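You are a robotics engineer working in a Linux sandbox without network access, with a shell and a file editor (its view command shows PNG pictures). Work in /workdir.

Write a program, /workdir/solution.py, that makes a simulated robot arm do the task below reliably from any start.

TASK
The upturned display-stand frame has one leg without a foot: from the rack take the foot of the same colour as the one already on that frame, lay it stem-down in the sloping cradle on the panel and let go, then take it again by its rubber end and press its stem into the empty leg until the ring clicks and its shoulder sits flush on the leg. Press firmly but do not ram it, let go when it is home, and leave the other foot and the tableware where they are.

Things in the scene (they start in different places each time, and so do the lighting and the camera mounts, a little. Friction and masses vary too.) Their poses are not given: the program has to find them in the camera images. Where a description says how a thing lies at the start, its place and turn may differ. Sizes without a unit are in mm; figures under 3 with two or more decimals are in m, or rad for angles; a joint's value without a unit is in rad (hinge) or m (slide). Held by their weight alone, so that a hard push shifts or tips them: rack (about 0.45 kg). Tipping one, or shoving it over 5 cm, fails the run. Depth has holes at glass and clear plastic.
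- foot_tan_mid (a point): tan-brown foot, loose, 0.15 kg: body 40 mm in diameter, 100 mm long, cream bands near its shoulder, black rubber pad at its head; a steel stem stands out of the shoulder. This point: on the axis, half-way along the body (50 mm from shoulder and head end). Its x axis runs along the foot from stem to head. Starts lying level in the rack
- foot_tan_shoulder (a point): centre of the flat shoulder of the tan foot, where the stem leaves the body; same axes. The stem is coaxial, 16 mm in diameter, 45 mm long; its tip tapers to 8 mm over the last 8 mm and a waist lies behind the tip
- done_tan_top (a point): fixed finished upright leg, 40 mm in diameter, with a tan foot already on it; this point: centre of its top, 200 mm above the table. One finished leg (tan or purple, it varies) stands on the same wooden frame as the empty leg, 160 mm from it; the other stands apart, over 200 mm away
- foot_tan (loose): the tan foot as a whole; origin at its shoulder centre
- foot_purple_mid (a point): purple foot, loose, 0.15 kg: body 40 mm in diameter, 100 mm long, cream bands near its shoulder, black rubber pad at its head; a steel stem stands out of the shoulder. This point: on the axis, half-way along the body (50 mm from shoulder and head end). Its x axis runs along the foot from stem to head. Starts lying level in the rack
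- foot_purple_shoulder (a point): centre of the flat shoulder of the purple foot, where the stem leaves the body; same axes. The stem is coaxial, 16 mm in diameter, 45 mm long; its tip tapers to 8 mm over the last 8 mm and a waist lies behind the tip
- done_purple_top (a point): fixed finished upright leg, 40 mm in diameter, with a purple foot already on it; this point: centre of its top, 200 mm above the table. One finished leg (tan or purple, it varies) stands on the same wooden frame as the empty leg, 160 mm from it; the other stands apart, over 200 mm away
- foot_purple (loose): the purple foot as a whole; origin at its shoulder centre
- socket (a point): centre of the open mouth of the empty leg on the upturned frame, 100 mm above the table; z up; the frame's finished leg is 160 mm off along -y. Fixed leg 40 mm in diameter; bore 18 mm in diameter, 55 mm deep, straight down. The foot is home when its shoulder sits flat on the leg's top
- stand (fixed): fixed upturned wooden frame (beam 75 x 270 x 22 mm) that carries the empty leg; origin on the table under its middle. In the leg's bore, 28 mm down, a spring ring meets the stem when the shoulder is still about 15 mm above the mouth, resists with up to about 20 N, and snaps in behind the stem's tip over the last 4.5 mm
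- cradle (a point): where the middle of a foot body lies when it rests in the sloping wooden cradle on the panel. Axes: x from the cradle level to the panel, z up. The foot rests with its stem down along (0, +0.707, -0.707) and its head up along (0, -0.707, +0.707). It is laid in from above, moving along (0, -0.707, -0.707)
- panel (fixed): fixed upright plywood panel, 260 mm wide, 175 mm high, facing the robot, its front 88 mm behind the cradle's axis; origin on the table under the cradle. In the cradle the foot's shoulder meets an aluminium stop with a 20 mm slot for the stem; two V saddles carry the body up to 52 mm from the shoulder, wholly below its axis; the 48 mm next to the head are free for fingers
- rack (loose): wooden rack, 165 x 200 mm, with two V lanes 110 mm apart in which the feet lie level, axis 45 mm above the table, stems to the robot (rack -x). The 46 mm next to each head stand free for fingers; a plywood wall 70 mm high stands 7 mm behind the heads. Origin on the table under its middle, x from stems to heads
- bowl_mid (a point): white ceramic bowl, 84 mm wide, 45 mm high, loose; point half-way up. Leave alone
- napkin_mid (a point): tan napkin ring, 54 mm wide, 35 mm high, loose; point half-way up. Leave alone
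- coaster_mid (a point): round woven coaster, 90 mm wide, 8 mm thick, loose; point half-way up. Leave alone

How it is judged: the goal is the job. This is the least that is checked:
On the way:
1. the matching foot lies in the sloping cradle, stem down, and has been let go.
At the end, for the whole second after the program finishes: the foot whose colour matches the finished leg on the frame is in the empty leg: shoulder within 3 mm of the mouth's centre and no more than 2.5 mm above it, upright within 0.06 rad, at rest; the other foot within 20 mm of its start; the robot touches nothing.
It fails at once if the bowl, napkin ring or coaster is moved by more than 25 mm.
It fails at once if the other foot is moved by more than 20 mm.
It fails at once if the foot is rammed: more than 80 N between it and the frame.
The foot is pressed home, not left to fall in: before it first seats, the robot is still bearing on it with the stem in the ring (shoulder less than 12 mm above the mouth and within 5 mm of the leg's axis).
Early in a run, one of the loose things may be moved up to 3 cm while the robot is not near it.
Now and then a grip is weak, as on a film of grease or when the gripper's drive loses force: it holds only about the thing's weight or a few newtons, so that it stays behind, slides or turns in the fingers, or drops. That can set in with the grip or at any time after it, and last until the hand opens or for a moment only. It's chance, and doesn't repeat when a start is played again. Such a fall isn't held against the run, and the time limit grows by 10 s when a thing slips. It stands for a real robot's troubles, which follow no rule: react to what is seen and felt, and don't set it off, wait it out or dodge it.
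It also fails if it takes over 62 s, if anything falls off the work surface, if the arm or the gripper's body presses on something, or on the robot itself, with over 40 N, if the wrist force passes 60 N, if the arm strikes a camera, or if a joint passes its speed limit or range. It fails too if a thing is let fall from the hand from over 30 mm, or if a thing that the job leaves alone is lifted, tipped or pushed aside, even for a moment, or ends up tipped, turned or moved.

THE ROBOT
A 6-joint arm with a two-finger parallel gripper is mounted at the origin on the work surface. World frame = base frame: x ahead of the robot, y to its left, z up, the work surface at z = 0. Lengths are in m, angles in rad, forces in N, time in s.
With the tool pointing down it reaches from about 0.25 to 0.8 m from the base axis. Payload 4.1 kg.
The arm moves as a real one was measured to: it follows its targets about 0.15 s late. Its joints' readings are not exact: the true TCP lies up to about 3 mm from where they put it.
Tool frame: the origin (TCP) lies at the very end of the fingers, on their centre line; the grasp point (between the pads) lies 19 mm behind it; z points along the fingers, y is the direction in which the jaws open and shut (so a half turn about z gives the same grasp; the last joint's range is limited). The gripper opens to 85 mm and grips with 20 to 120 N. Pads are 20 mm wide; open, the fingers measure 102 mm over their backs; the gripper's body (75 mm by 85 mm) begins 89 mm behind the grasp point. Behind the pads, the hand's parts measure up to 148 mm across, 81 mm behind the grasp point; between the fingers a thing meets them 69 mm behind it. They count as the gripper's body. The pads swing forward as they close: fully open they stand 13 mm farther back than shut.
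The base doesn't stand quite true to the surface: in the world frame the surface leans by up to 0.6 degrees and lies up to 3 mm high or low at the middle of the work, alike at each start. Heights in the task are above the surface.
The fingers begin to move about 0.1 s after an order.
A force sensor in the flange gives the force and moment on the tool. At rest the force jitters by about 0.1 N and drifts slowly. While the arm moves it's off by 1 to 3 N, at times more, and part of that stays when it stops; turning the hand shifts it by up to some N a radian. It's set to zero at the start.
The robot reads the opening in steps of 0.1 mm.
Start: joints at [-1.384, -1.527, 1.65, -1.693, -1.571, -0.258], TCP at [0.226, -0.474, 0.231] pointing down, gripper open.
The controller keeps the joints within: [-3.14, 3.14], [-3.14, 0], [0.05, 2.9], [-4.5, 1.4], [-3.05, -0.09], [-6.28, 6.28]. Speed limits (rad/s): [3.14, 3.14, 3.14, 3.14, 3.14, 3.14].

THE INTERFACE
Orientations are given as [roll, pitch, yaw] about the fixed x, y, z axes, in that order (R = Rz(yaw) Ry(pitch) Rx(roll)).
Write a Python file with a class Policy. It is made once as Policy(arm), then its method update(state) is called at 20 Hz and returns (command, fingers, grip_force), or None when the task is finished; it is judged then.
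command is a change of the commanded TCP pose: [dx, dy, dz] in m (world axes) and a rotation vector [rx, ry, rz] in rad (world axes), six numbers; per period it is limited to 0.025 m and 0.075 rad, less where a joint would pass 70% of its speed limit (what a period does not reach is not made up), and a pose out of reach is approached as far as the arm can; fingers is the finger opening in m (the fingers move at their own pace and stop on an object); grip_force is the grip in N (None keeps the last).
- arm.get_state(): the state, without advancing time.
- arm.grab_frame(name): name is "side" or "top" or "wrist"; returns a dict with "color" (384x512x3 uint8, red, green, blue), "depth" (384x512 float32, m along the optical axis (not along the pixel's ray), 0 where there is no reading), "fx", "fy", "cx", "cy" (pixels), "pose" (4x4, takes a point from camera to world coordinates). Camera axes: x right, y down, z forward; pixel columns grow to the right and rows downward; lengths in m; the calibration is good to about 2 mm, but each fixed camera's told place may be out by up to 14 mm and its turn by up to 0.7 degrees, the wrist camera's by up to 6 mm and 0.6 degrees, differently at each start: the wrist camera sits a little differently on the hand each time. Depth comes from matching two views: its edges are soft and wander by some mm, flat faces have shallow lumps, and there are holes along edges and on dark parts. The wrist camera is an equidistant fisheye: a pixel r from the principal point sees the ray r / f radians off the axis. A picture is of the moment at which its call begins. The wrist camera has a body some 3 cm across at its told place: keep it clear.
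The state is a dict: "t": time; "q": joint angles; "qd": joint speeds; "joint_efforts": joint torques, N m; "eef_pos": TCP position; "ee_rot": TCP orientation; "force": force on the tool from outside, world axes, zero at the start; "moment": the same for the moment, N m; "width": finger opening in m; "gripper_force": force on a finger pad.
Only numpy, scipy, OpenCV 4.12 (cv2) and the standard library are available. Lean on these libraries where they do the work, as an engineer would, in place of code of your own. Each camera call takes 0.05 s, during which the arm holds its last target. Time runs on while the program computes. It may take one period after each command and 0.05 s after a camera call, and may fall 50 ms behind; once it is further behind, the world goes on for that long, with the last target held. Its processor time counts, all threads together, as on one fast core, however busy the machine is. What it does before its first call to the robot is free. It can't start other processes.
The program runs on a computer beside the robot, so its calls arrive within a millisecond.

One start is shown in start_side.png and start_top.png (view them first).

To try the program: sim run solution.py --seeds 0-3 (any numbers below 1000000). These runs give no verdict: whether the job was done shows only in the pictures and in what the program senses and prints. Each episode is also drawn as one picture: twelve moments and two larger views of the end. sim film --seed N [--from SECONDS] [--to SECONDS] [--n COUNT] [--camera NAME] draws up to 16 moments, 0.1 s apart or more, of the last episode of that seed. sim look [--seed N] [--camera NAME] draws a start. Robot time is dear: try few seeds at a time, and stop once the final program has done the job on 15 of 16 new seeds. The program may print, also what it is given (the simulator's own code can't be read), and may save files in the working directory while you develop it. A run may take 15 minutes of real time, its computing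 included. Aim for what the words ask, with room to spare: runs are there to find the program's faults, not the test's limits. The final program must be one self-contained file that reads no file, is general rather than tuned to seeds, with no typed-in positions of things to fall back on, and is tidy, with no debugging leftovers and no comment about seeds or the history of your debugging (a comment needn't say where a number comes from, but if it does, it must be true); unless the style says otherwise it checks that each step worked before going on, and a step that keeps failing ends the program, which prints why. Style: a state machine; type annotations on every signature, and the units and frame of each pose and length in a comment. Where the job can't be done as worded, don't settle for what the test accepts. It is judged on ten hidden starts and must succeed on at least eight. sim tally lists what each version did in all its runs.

```bash
cd /workdir; ls -la; sim --help; nproc; python3 -c "import numpy,scipy,cv2;print(numpy.__version__,scipy.__version__,cv2.__version__)"; python3 -c "import matplotlib"
```

View /workdir/start_side.png

View /workdir/start_top.png

```text
total 540
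drwxr-xr-x  3 agent agent   4096 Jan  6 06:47 .
drwxr-xr-x 23 root  root    4096 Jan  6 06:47 ..
drwxr-xr-x  2 agent agent   4096 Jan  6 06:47 pics
-rw-r--r--  1 agent agent 285613 Jan  1  1970 start_side.png
-rw-r--r--  1 agent agent 253332 Jan  1  1970 start_top.png
usage: sim [-h] {run,look,film,tally} ...

positional arguments:
  {run,look,film,tally}

options:
  -h, --help            show this help message and exit
4
2.3.5 1.16.1 4.12.0
Traceback (most recent call last):
  File "<string>", line 1, in <module>
    import matplotlib
ModuleNotFoundError: No module named 'matplotlib'
```

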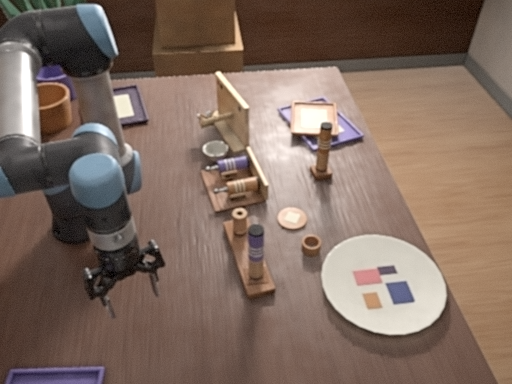

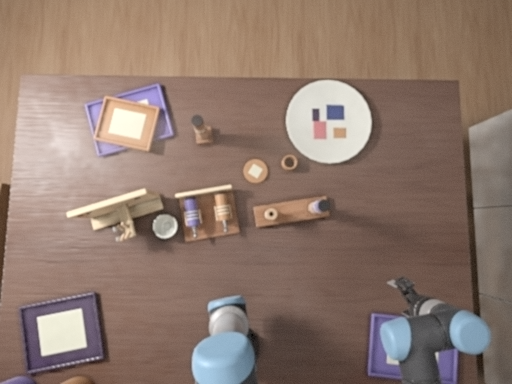

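```bash
cd /workdir; for c in run look film tally; do sim $c --help; done; ls pics; sim look --seed 1; sim look --seed 2 --camera wrist; ls pics
```

```bash
cd /workdir; python3 -c "
import cv2
a=cv2.imread('start_side.png');b=cv2.imread('start_top.png')
cv2.imwrite('/tmp/a.png',cv2.resize(a[50:310,170:370],None,fx=4.5,fy=4.5,interpolation=cv2.INTER_CUBIC))
cv2.imwrite('/tmp/b.png',cv2.resize(b[100:260,50:350],None,fx=4.5,fy=4.5,interpolation=cv2.INTER_CUBIC))"
```

View /tmp/a.png

View /tmp/b.png

```text
usage: sim run [-h] [--seeds SEEDS] [--film] program

positional arguments:
  program

options:
  -h, --help     show this help message and exit
  --seeds SEEDS
  --film
usage: sim look [-h] [--seed SEED] [--camera CAMERA]

options:
  -h, --help       show this help message and exit
  --seed SEED
  --camera CAMERA
usage: sim film [-h] [--seed SEED] [--from START] [--to STOP] [--n N]
                [--camera CAMERA]

options:
  -h, --help       show this help message and exit
  --seed SEED
  --from START
  --to STOP
  --n N
  --camera CAMERA
usage: sim tally [-h] [program]

positional arguments:
  program

options:
  -h, --help  show this help message and exit
picture: /workdir/pics/look_1.png
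picture: /workdir/pics/look_2.png
look_1.png
look_2.png
```

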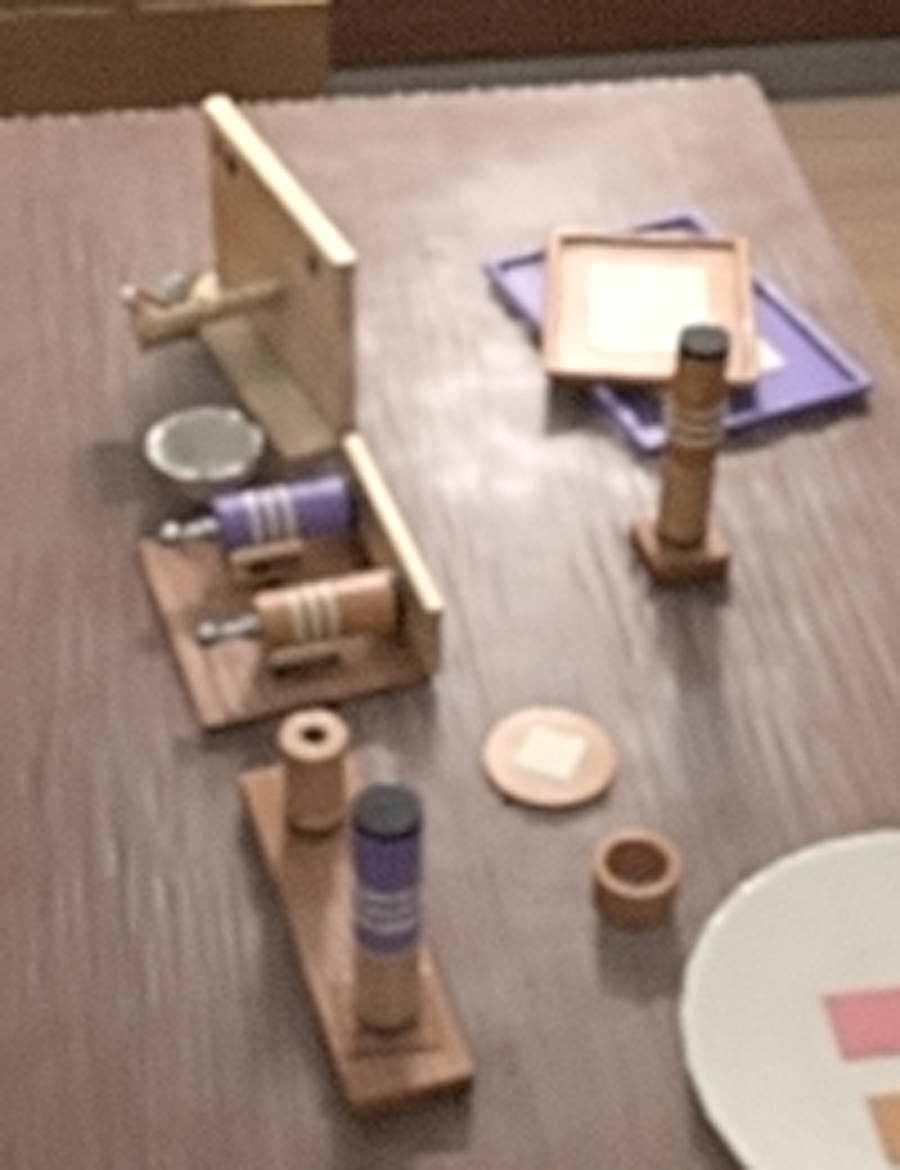

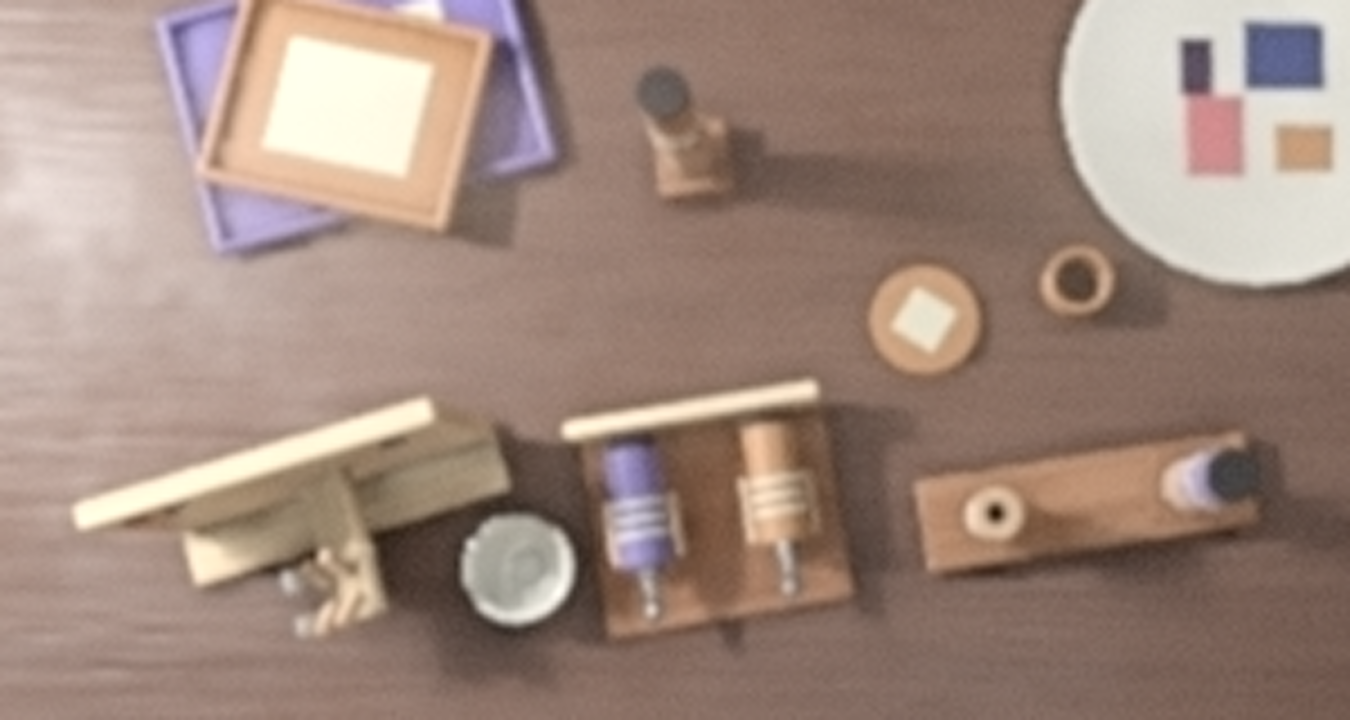

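View /workdir/pics/look_1.png

View /workdir/pics/look_2.png

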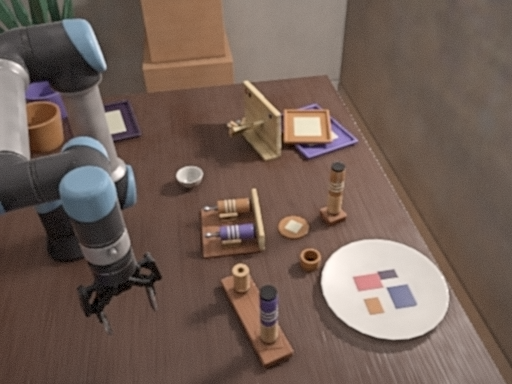

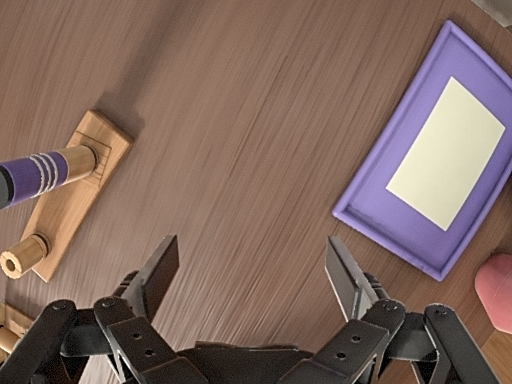

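```bash
cd /workdir; mkdir -p dev data; cat > dev/cap.py <<'E'
import pickle, numpy as np, time, os
class Policy:
    def __init__(s, arm):
        s.arm=arm
    def update(s, st):
        fr={n:s.arm.grab_frame(n) for n in ('top','side','wrist')}
        k=len([f for f in os.listdir('data') if f.startswith('start')])
        pickle.dump((st,fr),open(f'data/start_{time.time_ns()}.pkl','wb'))
        np.set_printoptions(precision=4,suppress=True)
        print(st)
        for n,f in fr.items(): print(n,{k:v for k,v in f.items() if k not in('color','depth')})
        return None
E
time sim run dev/cap.py --seeds 0-7 | head -80; ls data pics
```

```text
seed 0: ran (1.45 s)
  peaks (forces smoothed over 0.04 s; joint_speed as a share of its limit): {'wrist_N': 0.02, 'joint_speed': 0.0}
  printed:
    {'t': 0.0, 'q': array([-1.3841, -1.5271,  1.6496, -1.6932, -1.5708, -0.2581]), 'qd': array([ 0.0004, -0.0003, -0.0015,  0.0002, -0.0009, -0.0003]), 'joint_efforts': array([  0.1878, -24.8221, -22.9497,  -2.5605,   0.0093,   0.0172]), 'eef_pos': array([ 0.2259, -0.4739,  0.2312]), 'ee_rot': array([-3.1416,  0.0001, -1.126 ]), 'force': array([0., 0., 0.]), 'moment': array([-0.    , -0.0006,  0.0004]), 'gripper_force': 0.0, 'width': 0.085412}
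    top {'fx': 345.6807492712795, 'fy': 345.6807492712795, 'cx': 252.79759622305008, 'cy': 184.8818533824631, 'pose': array([[-0.013 , -0.9951,  0.0978,  0.4428],
           [-0.9999,  0.0128, -0.003 , -0.0597],
           [ 0.0018, -0.0979, -0.9952,  1.2769],
           [ 0.    ,  0.    ,  0.    ,  1.    ]])}
    side {'fx': 491.0607961250565, 'fy': 491.0607961250565, 'cx': 260.214873648947, 'cy': 194.4026321793342, 'pose': array([[ 0.9894, -0.0994,  0.1061,  0.402 ],
           [-0.1453, -0.6449,  0.7503, -1.0827],
           [-0.0062, -0.7578, -0.6525,  1.0256],
           [ 0.    ,  0.    ,  0.    ,  1.    ]])}
    wrist {'fx': 334.5549600419902, 'fy': 334.5549600419902, 'cx': 256.47720292788193, 'cy': 196.85588716757448, 'pose': array([[-0.9026, -0.4181, -0.1026,  0.2528],
           [-0.4305,  0.8768,  0.2143, -0.5392],
           [ 0.0003,  0.2376, -0.9714,  0.4198],
           [ 0.    ,  0.    ,  0.    ,  1.    ]])}
seed 1: ran (1.45 s)
  peaks (forces smoothed over 0.04 s; joint_speed as a share of its limit): {'wrist_N': 0.02, 'joint_speed': 0.0}
  printed:
    {'t': 0.0, 'q': array([-1.3841, -1.5271,  1.6496, -1.6932, -1.5708, -0.2581]), 'qd': array([-0.0003,  0.0002, -0.0013,  0.0006,  0.001 ,  0.0006]), 'joint_efforts': array([  0.1971, -24.8783, -22.9285,  -2.5541,   0.0567,   0.0399]), 'eef_pos': array([ 0.2259, -0.4739,  0.2312]), 'ee_rot': array([-3.1416,  0.0001, -1.126 ]), 'force': array([0., 0., 0.]), 'moment': array([0.007 , 0.0046, 0.0026]), 'gripper_force': 0.0, 'width': 0.085412}
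    top {'fx': 345.6807492712795, 'fy': 345.6807492712795, 'cx': 252.79759622305008, 'cy': 184.8818533824631, 'pose': array([[-0.0198, -0.994 ,  0.1079,  0.4156],
           [-0.9998,  0.0206,  0.0057, -0.0461],
           [-0.0079, -0.1078, -0.9941,  1.2918],
           [ 0.    ,  0.    ,  0.    ,  1.    ]])}
    side {'fx': 491.0607961250565, 'fy': 491.0607961250565, 'cx': 260.214873648947, 'cy': 194.4026321793342, 'pose': array([[ 0.9846, -0.1367,  0.1087,  0.4019],
           [-0.1719, -0.65  ,  0.7402, -1.0691],
           [-0.0305, -0.7475, -0.6635,  1.041 ],
           [ 0.    ,  0.    ,  0.    ,  1.    ]])}
    wrist {'fx': 334.5549600419902, 'fy': 334.5549600419902, 'cx': 256.47720292788193, 'cy': 196.85588716757448, 'pose': array([[-0.9026, -0.4181, -0.1026,  0.2528],
           [-0.4305,  0.8768,  0.2143, -0.5392],
           [ 0.0003,  0.2376, -0.9714,  0.4198],
           [ 0.    ,  0.    ,  0.    ,  1.    ]])}
seed 2: ran (1.45 s)
  peaks (forces smoothed over 0.04 s; joint_speed as a share of its limit): {'wrist_N': 0.02, 'joint_speed': 0.0}
  printed:
    {'t': 0.0, 'q': array([-1.3841, -1.5271,  1.6496, -1.6932, -1.5708, -0.2581]), 'qd': array([-0.0005, -0.0004,  0.0002,  0.001 ,  0.0005, -0.001 ]), 'joint_efforts': array([  0.1879, -24.9161, -22.9514,  -2.5613,   0.0132,  -0.0309]), 'eef_pos': array([ 0.2259, -0.4739,  0.2312]), 'ee_rot': array([-3.1416,  0.0001, -1.126 ]), 'force': array([0., 0., 0.]), 'moment': array([-0.0001,  0.001 ,  0.0008]), 'gripper_force': 0.0, 'width': 0.085412}
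    top {'fx': 345.6807492712795, 'fy': 345.6807492712795, 'cx': 252.79759622305008, 'cy': 184.8818533824631, 'pose': array([[ 0.0134, -0.9942,  0.1066,  0.4341],
           [-0.9996, -0.0159, -0.023 , -0.033 ],
           [ 0.0245, -0.1063, -0.994 ,  1.3059],
           [ 0.    ,  0.    ,  0.    ,  1.    ]])}
    side {'fx': 491.0607961250565, 'fy': 491.0607961250565, 'cx': 260.214873648947, 'cy': 194.4026321793342, 'pose': array([[ 0.9871, -0.1018,  0.1238,  0.4005],
           [-0.1601, -0.6659,  0.7287, -1.0603],
           [ 0.0082, -0.7391, -0.6735,  1.0641],
           [ 0.    ,  0.    ,  0.    ,  1.    ]])}
    wrist {'fx': 334.5549600419902, 'fy': 334.5549600419902, 'cx': 256.47720292788193, 'cy': 196.85588716757448, 'pose': array([[-0.9026, -0.4181, -0.1026,  0.2528],
           [-0.4305,  0.8768,  0.2143, -0.5392],
           [ 0.0003,  0.2376, -0.9714,  0.4198],
           [ 0.    ,  0.    ,  0.    ,  1.    ]])}
seed 3: ran (1.45 s)
  peaks (forces smoothed over 0.04 s; joint_speed as a share of its limit): {'wrist_N': 0.02, 'joint_speed': 0.0}
  printed:
    {'t': 0.0, 'q': array([-1.3841, -1.5271,  1.6496, -1.6932, -1.5708, -0.2581]), 'qd': array([-0.0006,  0.0005, -0.0003,  0.0012, -0.0003, -0.0008]), 'joint_efforts': array([  0.152 , -24.9796, -22.9611,  -2.5132,   0.0335,  -0.0061]), 'eef_pos': array([ 0.2259, -0.4739,  0.2312]), 'ee_rot': array([-3.1415,  0.0001, -1.126 ]), 'force': array([0., 0., 0.]), 'moment': array([-0.0055,  0.0009,  0.0042]), 'gripper_force': 0.0, 'width': 0.085412}
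    top {'fx': 345.6807492712795, 'fy': 345.6807492712795, 'cx': 252.79759622305008, 'cy': 184.8818533824631, 'pose': array([[ 0.0236, -0.9971,  0.0729,  0.4462],
           [-0.9997, -0.0233,  0.0054, -0.0493],
           [-0.0037, -0.073 , -0.9973,  1.305 ],
           [ 0.    ,  0.    ,  0.    ,  1.    ]])}
    side {'fx': 491.0607961250565, 'fy': 491.0607961250565, 'cx': 260.214873648947, 'cy': 194.4026321793342, 'pose': array([[ 0.9872, -0.1024,  0.1223,  0.3814],
           [-0.1594, -0.6573,  0.7365, -1.0511],
           [ 0.005 , -0.7466, -0.6652,  1.0302],
           [ 0.    ,  0.    ,  0.    ,  1.    ]])}
    wrist {'fx': 334.5549600419902, 'fy': 334.5549600419902, 'cx': 256.47720292788193, 'cy': 196.85588716757448, 'pose': array([[-0.9026, -0.4181, -0.1026,  0.2528],
           [-0.4305,  0.8768,  0.2143, -0.5392],
           [ 0.0003,  0.2376, -0.9714,  0.4198],
           [ 0.    ,  0.    ,  0.    ,  1.    ]])}
seed 4: ran (1.45 s)
  peaks (forces smoothed over 0.04 s; joint_speed as a share of its limit): {'wrist_N': 0.02, 'joint_speed': 0.0}
  printed:
    {'t': 0.0, 'q': array([-1.3841, -1.5271,  1.6496, -1.6932, -1.5708, -0.2581]), 'qd': array([-0.0002,  0.0003, -0.0007,  0.0002, -0.0006, -0.    ]), 'joint_efforts': array([  0.1804, -24.9494, -22.9613,  -2.5443,  -0.0251,  -0.0235]), 'eef_pos': array([ 0.2259, -0.4739,  0.2312]), 'ee_rot': array([-3.1416,  0.0001, -1.126 ]), 'force': array([0., 0., 0.]), 'moment': array([ 0.001 , -0.0018,  0.0085]), 'gripper_force': 0.0, 'width': 0.085412}
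    top {'fx': 345.6807492712795, 'fy': 345.6807492712795, 'cx': 252.79759622305008, 'cy': 184.8818533824631, 'pose': array([[ 0.0066, -0.9939,  0.1103,  0.4182],
           [-0.9999, -0.0048,  0.0161, -0.0604],
           [-0.0155, -0.1104, -0.9938,  1.2916],
           [ 0.    ,  0.    ,  0.    ,  1.    ]])}
    side {'fx': 491.0607961250565, 'fy': 491.0607961250565, 'cx': 260.214873648947, 'cy': 194.4026321793342, 'pose': array([[ 0.9942, -0.0786,  0.0739,  0.4172],
           [-0.1074, -0.6549,  0.7481, -1.099 ],
           [-0.0104, -0.7516, -0.6595,  1.0556],
           [ 0.    ,  0.    ,  0.    ,  1.    ]])}
    wrist {'fx': 334.5549600419902, 'fy': 334.5549600419902, 'cx': 256.47720292788193, 'cy': 196.85588716757448, 'pose': array([[-0.9026, -0.4181, -0.1026,  0.2528],
           [-0.4305,  0.8768,  0.2143, -0.5392],
           [ 0.0003,  0.2376, -0.9714,  0.4198],
           [ 0.    ,  0.    ,  0.    ,  1.    ]])}
data:
start_1799218096039478620.pkl
start_1799218096069096210.pkl
start_1799218097065813517.pkl
start_1799218097183642439.pkl
start_1799218101280343701.pkl
start_1799218101900800457.pkl
start_1799218102895791247.pkl
start_1799218103439475757.pkl

pics:
look_1.png
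look_2.png

real	0m13.206s
user	0m0.035s
sys	0m0.009s
```

```bash
cd /workdir; cat > dev/util.py <<'E'
import numpy as np, cv2, pickle, glob
np.set_printoptions(precision=4,suppress=True,linewidth=160)
def rays(f,fish):
    v,u=np.mgrid[:384,:512]
    x=(u-f['cx'])/f['fx'];y=(v-f['cy'])/f['fy']
    if fish:
        r=np.hypot(x,y)+1e-9;k=np.tan(r)/r;x=x*k;y=y*k
    return np.dstack([x,y,np.ones_like(x)])
def cloud(f,fish):
    P=rays(f,fish)*f['depth'][...,None]
    return P@f['pose'][:3,:3].T+f['pose'][:3,3]
def hcol(z,valid,lo=-.01,hi=.21):
    im=cv2.applyColorMap(np.clip((z-lo)/(hi-lo)*255,0,255).astype(np.uint8),cv2.COLORMAP_TURBO);im[~valid]=0;return im
E
cat > /tmp/v.py <<'E'
import sys;sys.path.insert(0,'dev')
from util import *
rows=[]
for p in sorted(glob.glob('data/start*')):
    st,fr=pickle.load(open(p,'rb'));f=fr['top']
    P=cloud(f,0)
    a=f['color'][80:290,30:380,::-1];b=hcol(P[...,2],f['depth']>0)[80:290,30:380]
    rows.append(np.hstack([a,b]))
im=np.vstack([np.hstack(rows[i:i+2]) for i in range(0,8,2)])
cv2.imwrite('/tmp/a.png',cv2.resize(im,None,fx=1.4,fy=1.4,interpolation=cv2.INTER_CUBIC))
f=fr['wrist'];P=cloud(f,1);g=fr['side'];Q=cloud(g,0)
cv2.imwrite('/tmp/b.png',np.vstack([np.hstack([f['color'][...,::-1],hcol(P[...,2],f['depth']>0,-.01,.35)]),np.hstack([g['color'][...,::-1],hcol(Q[...,2],g['depth']>0)])]))
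from scipy.spatial.transform import Rotation as R
T=np.eye(4);T[:3,:3]=R.from_euler('xyz',st['ee_rot']).as_matrix();T[:3,3]=st['eef_pos']
print(np.linalg.inv(T)@f['pose']); print(f['depth'][f['depth']>0].min())
E
python3 /tmp/v.py
```

View /tmp/a.png

View /tmp/b.png

```text
[[ 0.0003 -0.9714 -0.2375  0.0705]
 [ 1.      0.0002  0.0004  0.0038]
 [-0.0003 -0.2375  0.9714 -0.1887]
 [ 0.      0.      0.      1.    ]]
0.056614153
```

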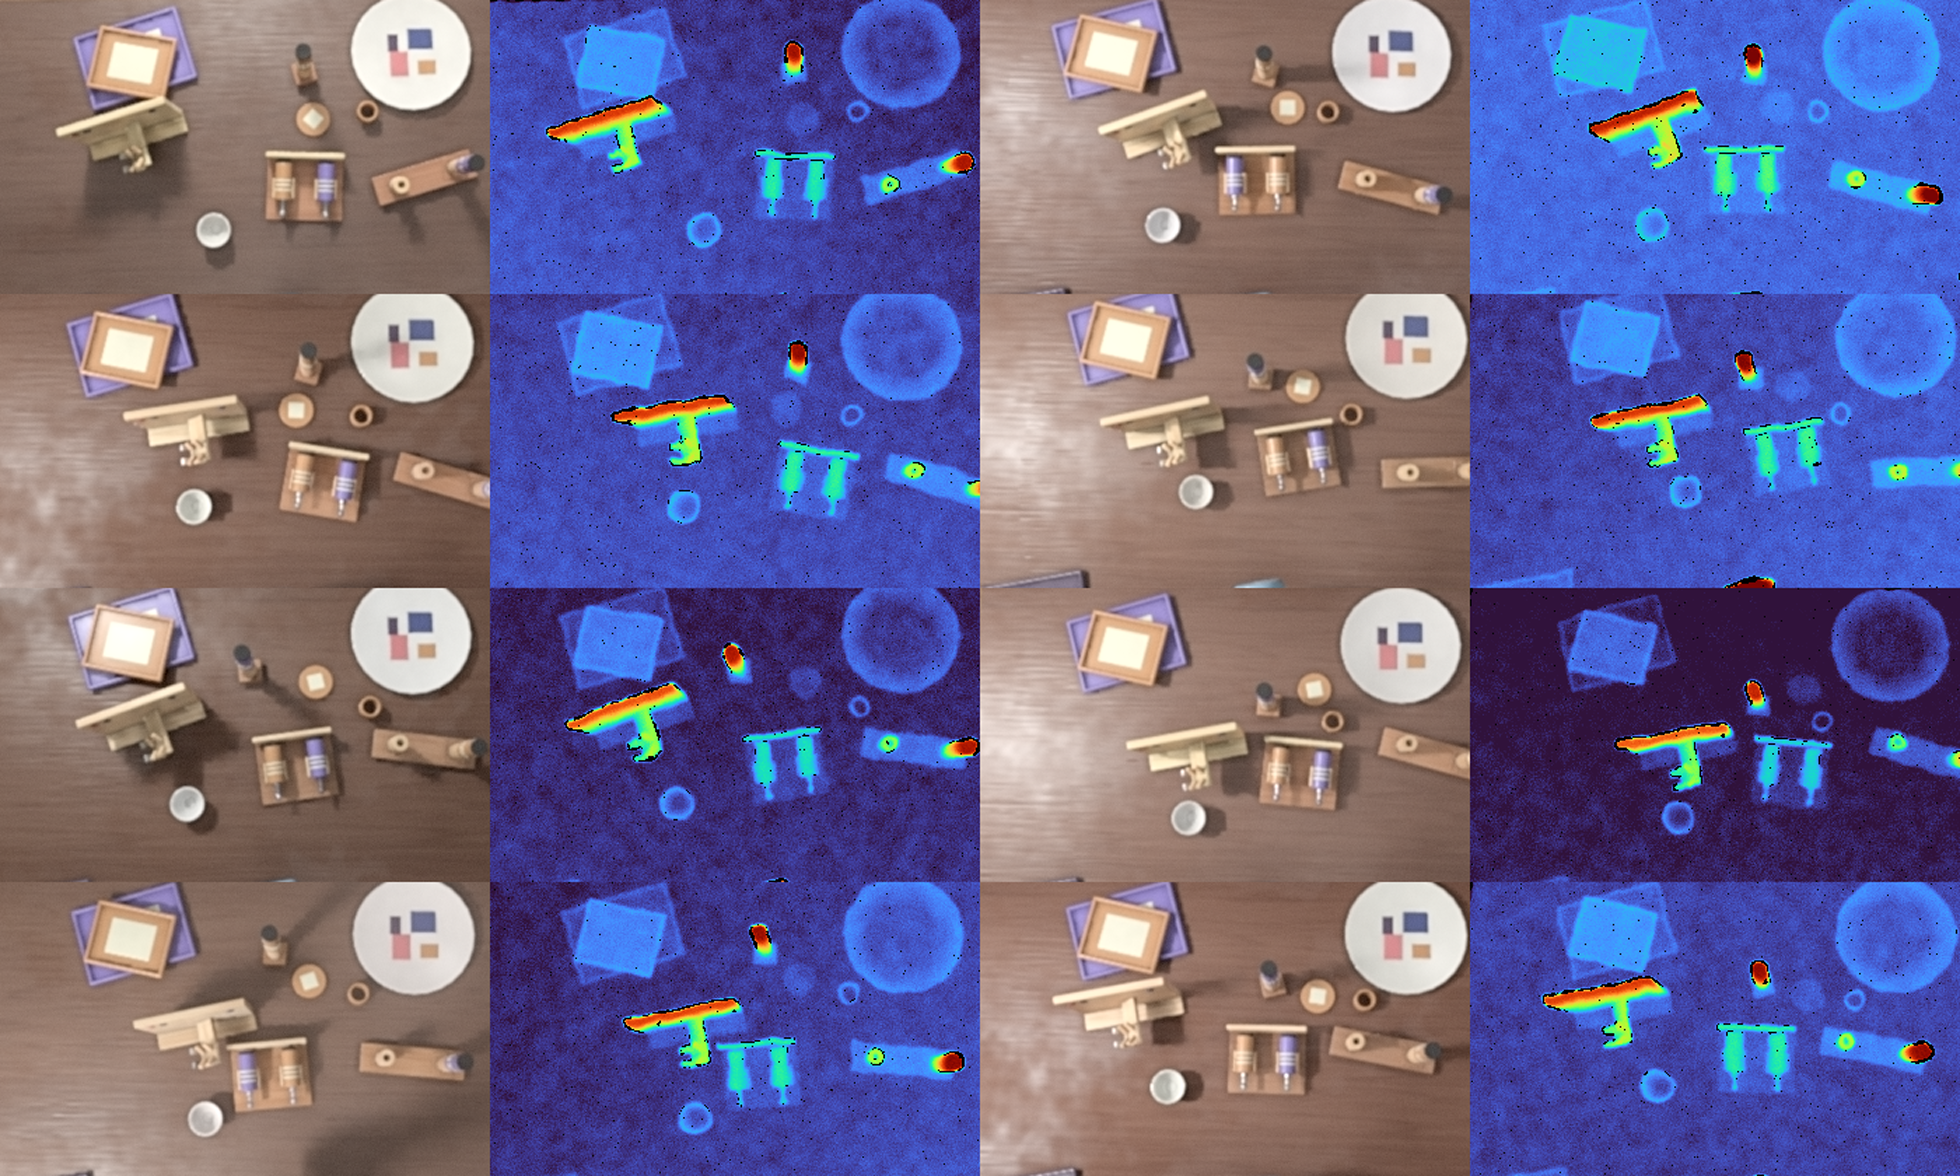

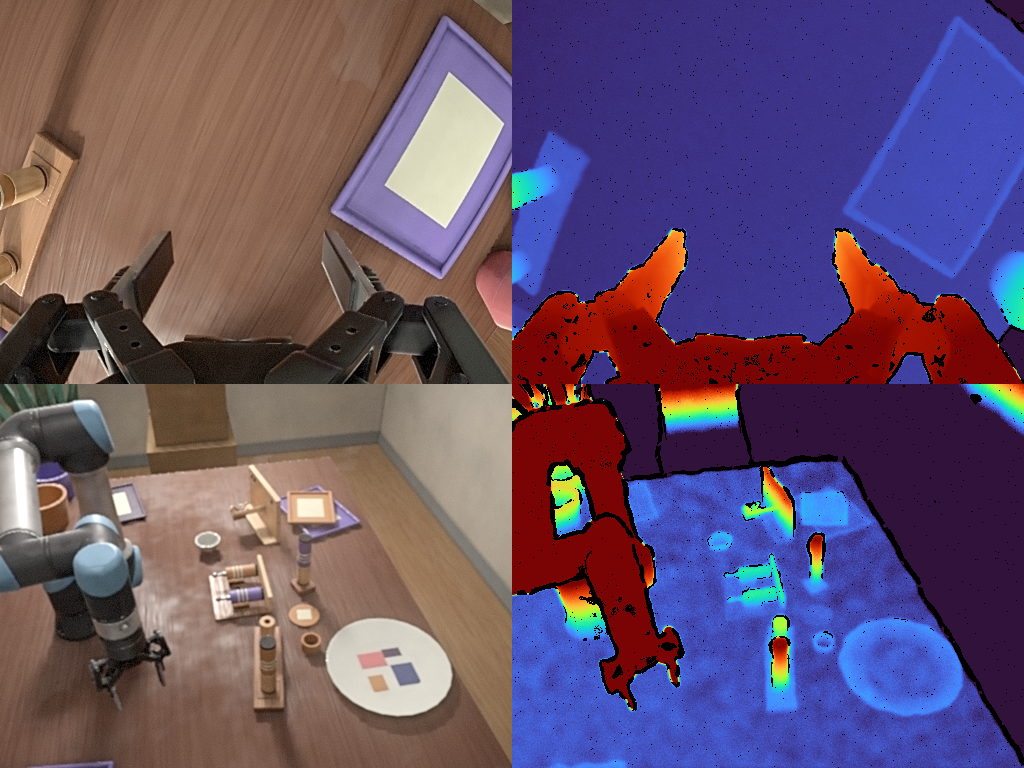

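```bash
cd /workdir; cat > /tmp/v.py <<'E'
import sys;sys.path.insert(0,'dev')
from util import *
from scipy.spatial.transform import Rotation as R
ims=[];pl=[]
for p in sorted(glob.glob('data/start*')):
    st,fr=pickle.load(open(p,'rb'));f=fr['wrist']
    T=np.eye(4);T[:3,:3]=R.from_euler('xyz',st['ee_rot']).as_matrix();T[:3,3]=st['eef_pos']
    W=cloud(f,1)
    m=(f['depth']>0)&(abs(W[...,2])<.006)
    Q=W[m];c=np.linalg.lstsq(np.c_[Q[:,:2]-[.22,-.47],np.ones(len(Q))],Q[:,2],rcond=None)[0] if len(Q) else 0
    print(c,np.std(np.c_[Q[:,:2]-[.22,-.47],np.ones(len(Q))]@c-Q[:,2]))
    g=dict(f);g['pose']=np.linalg.inv(T)@f['pose']
    P=cloud(g,1);m=(f['depth']>0)&(P[...,2]<0.01)&(P[...,2]>-.08)
    Q=P[m]*1000
    im=np.full((400,900,3),255,np.uint8)
    for k in range(-80,81,10):
        cv2.line(im,(int(300+k*4),0),(int(300+k*4),400),(220,220,220)) if abs(k)<75 else 0
        cv2.line(im,(0,int(40-k*4)),(900,int(40-k*4)),(220,220,220))
    for k in range(-30,31,10): cv2.line(im,(int(750+k*4),0),(int(750+k*4),400),(220,220,220) if k else (0,0,0))
    for q in Q:
        col=(255,0,0) if q[1]>0 else (0,0,255)
        y=int(40-q[2]*4)
        if 0<=y<400:
            if abs(q[1])<74: im[y,int(300+q[1]*4)]=col
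            if abs(q[0])<35 and abs(q[1])<60: im[y,int(750+q[0]*4)]=col
    pl.append(im)
    ims.append(cv2.resize(f['color'][210:384,100:412,::-1],None,fx=3,fy=3,interpolation=cv2.INTER_CUBIC))
cv2.imwrite('/tmp/a.png',np.vstack([np.hstack(pl[i:i+2]) for i in range(0,8,2)]))
cv2.imwrite('/tmp/b.png',np.vstack([np.hstack(ims[i:i+2]) for i in range(0,6,2)]))
def fk(q):
    a=[0,-.425,-.3922,0,0,0];d=[.1625,0,0,.1333,.0997,.0996];al=[np.pi/2,0,0,np.pi/2,-np.pi/2,0]
    T=np.diag([-1.,-1,1,1])
    for i in range(6):
        c,s=np.cos(q[i]),np.sin(q[i]);ca,sa=np.cos(al[i]),np.sin(al[i])
        T=T@np.array([[c,-s*ca,s*sa,a[i]*c],[s,c*ca,-c*sa,a[i]*s],[0,sa,ca,d[i]],[0,0,0,1]])
    return T
print(np.linalg.inv(fk(st['q']))@T)
E
python3 /tmp/v.py
```

View /tmp/a.png

View /tmp/b.png

```text
[-0.0021  0.0012  0.0059] 0.0007078469852041667
[-0.0119 -0.0032  0.0062] 0.0008610889782213529
[-0.0005  0.0012  0.0057] 0.0006410680233183525
[-0.0018  0.0014  0.0058] 0.0006704556748198175
[-0.0106 -0.0021  0.003 ] 0.0009346468197294517
[-0.0096  0.0015  0.0026] 0.000912045745413555
[-0.0004  0.0017  0.0054] 0.0007252095631609486
[-0.0123  0.0026  0.0066] 0.0008411657872649823
[[ 0.      1.     -0.     -0.0007]
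 [-1.      0.     -0.     -0.0003]
 [-0.      0.      1.      0.2084]
 [ 0.      0.      0.      1.    ]]
```

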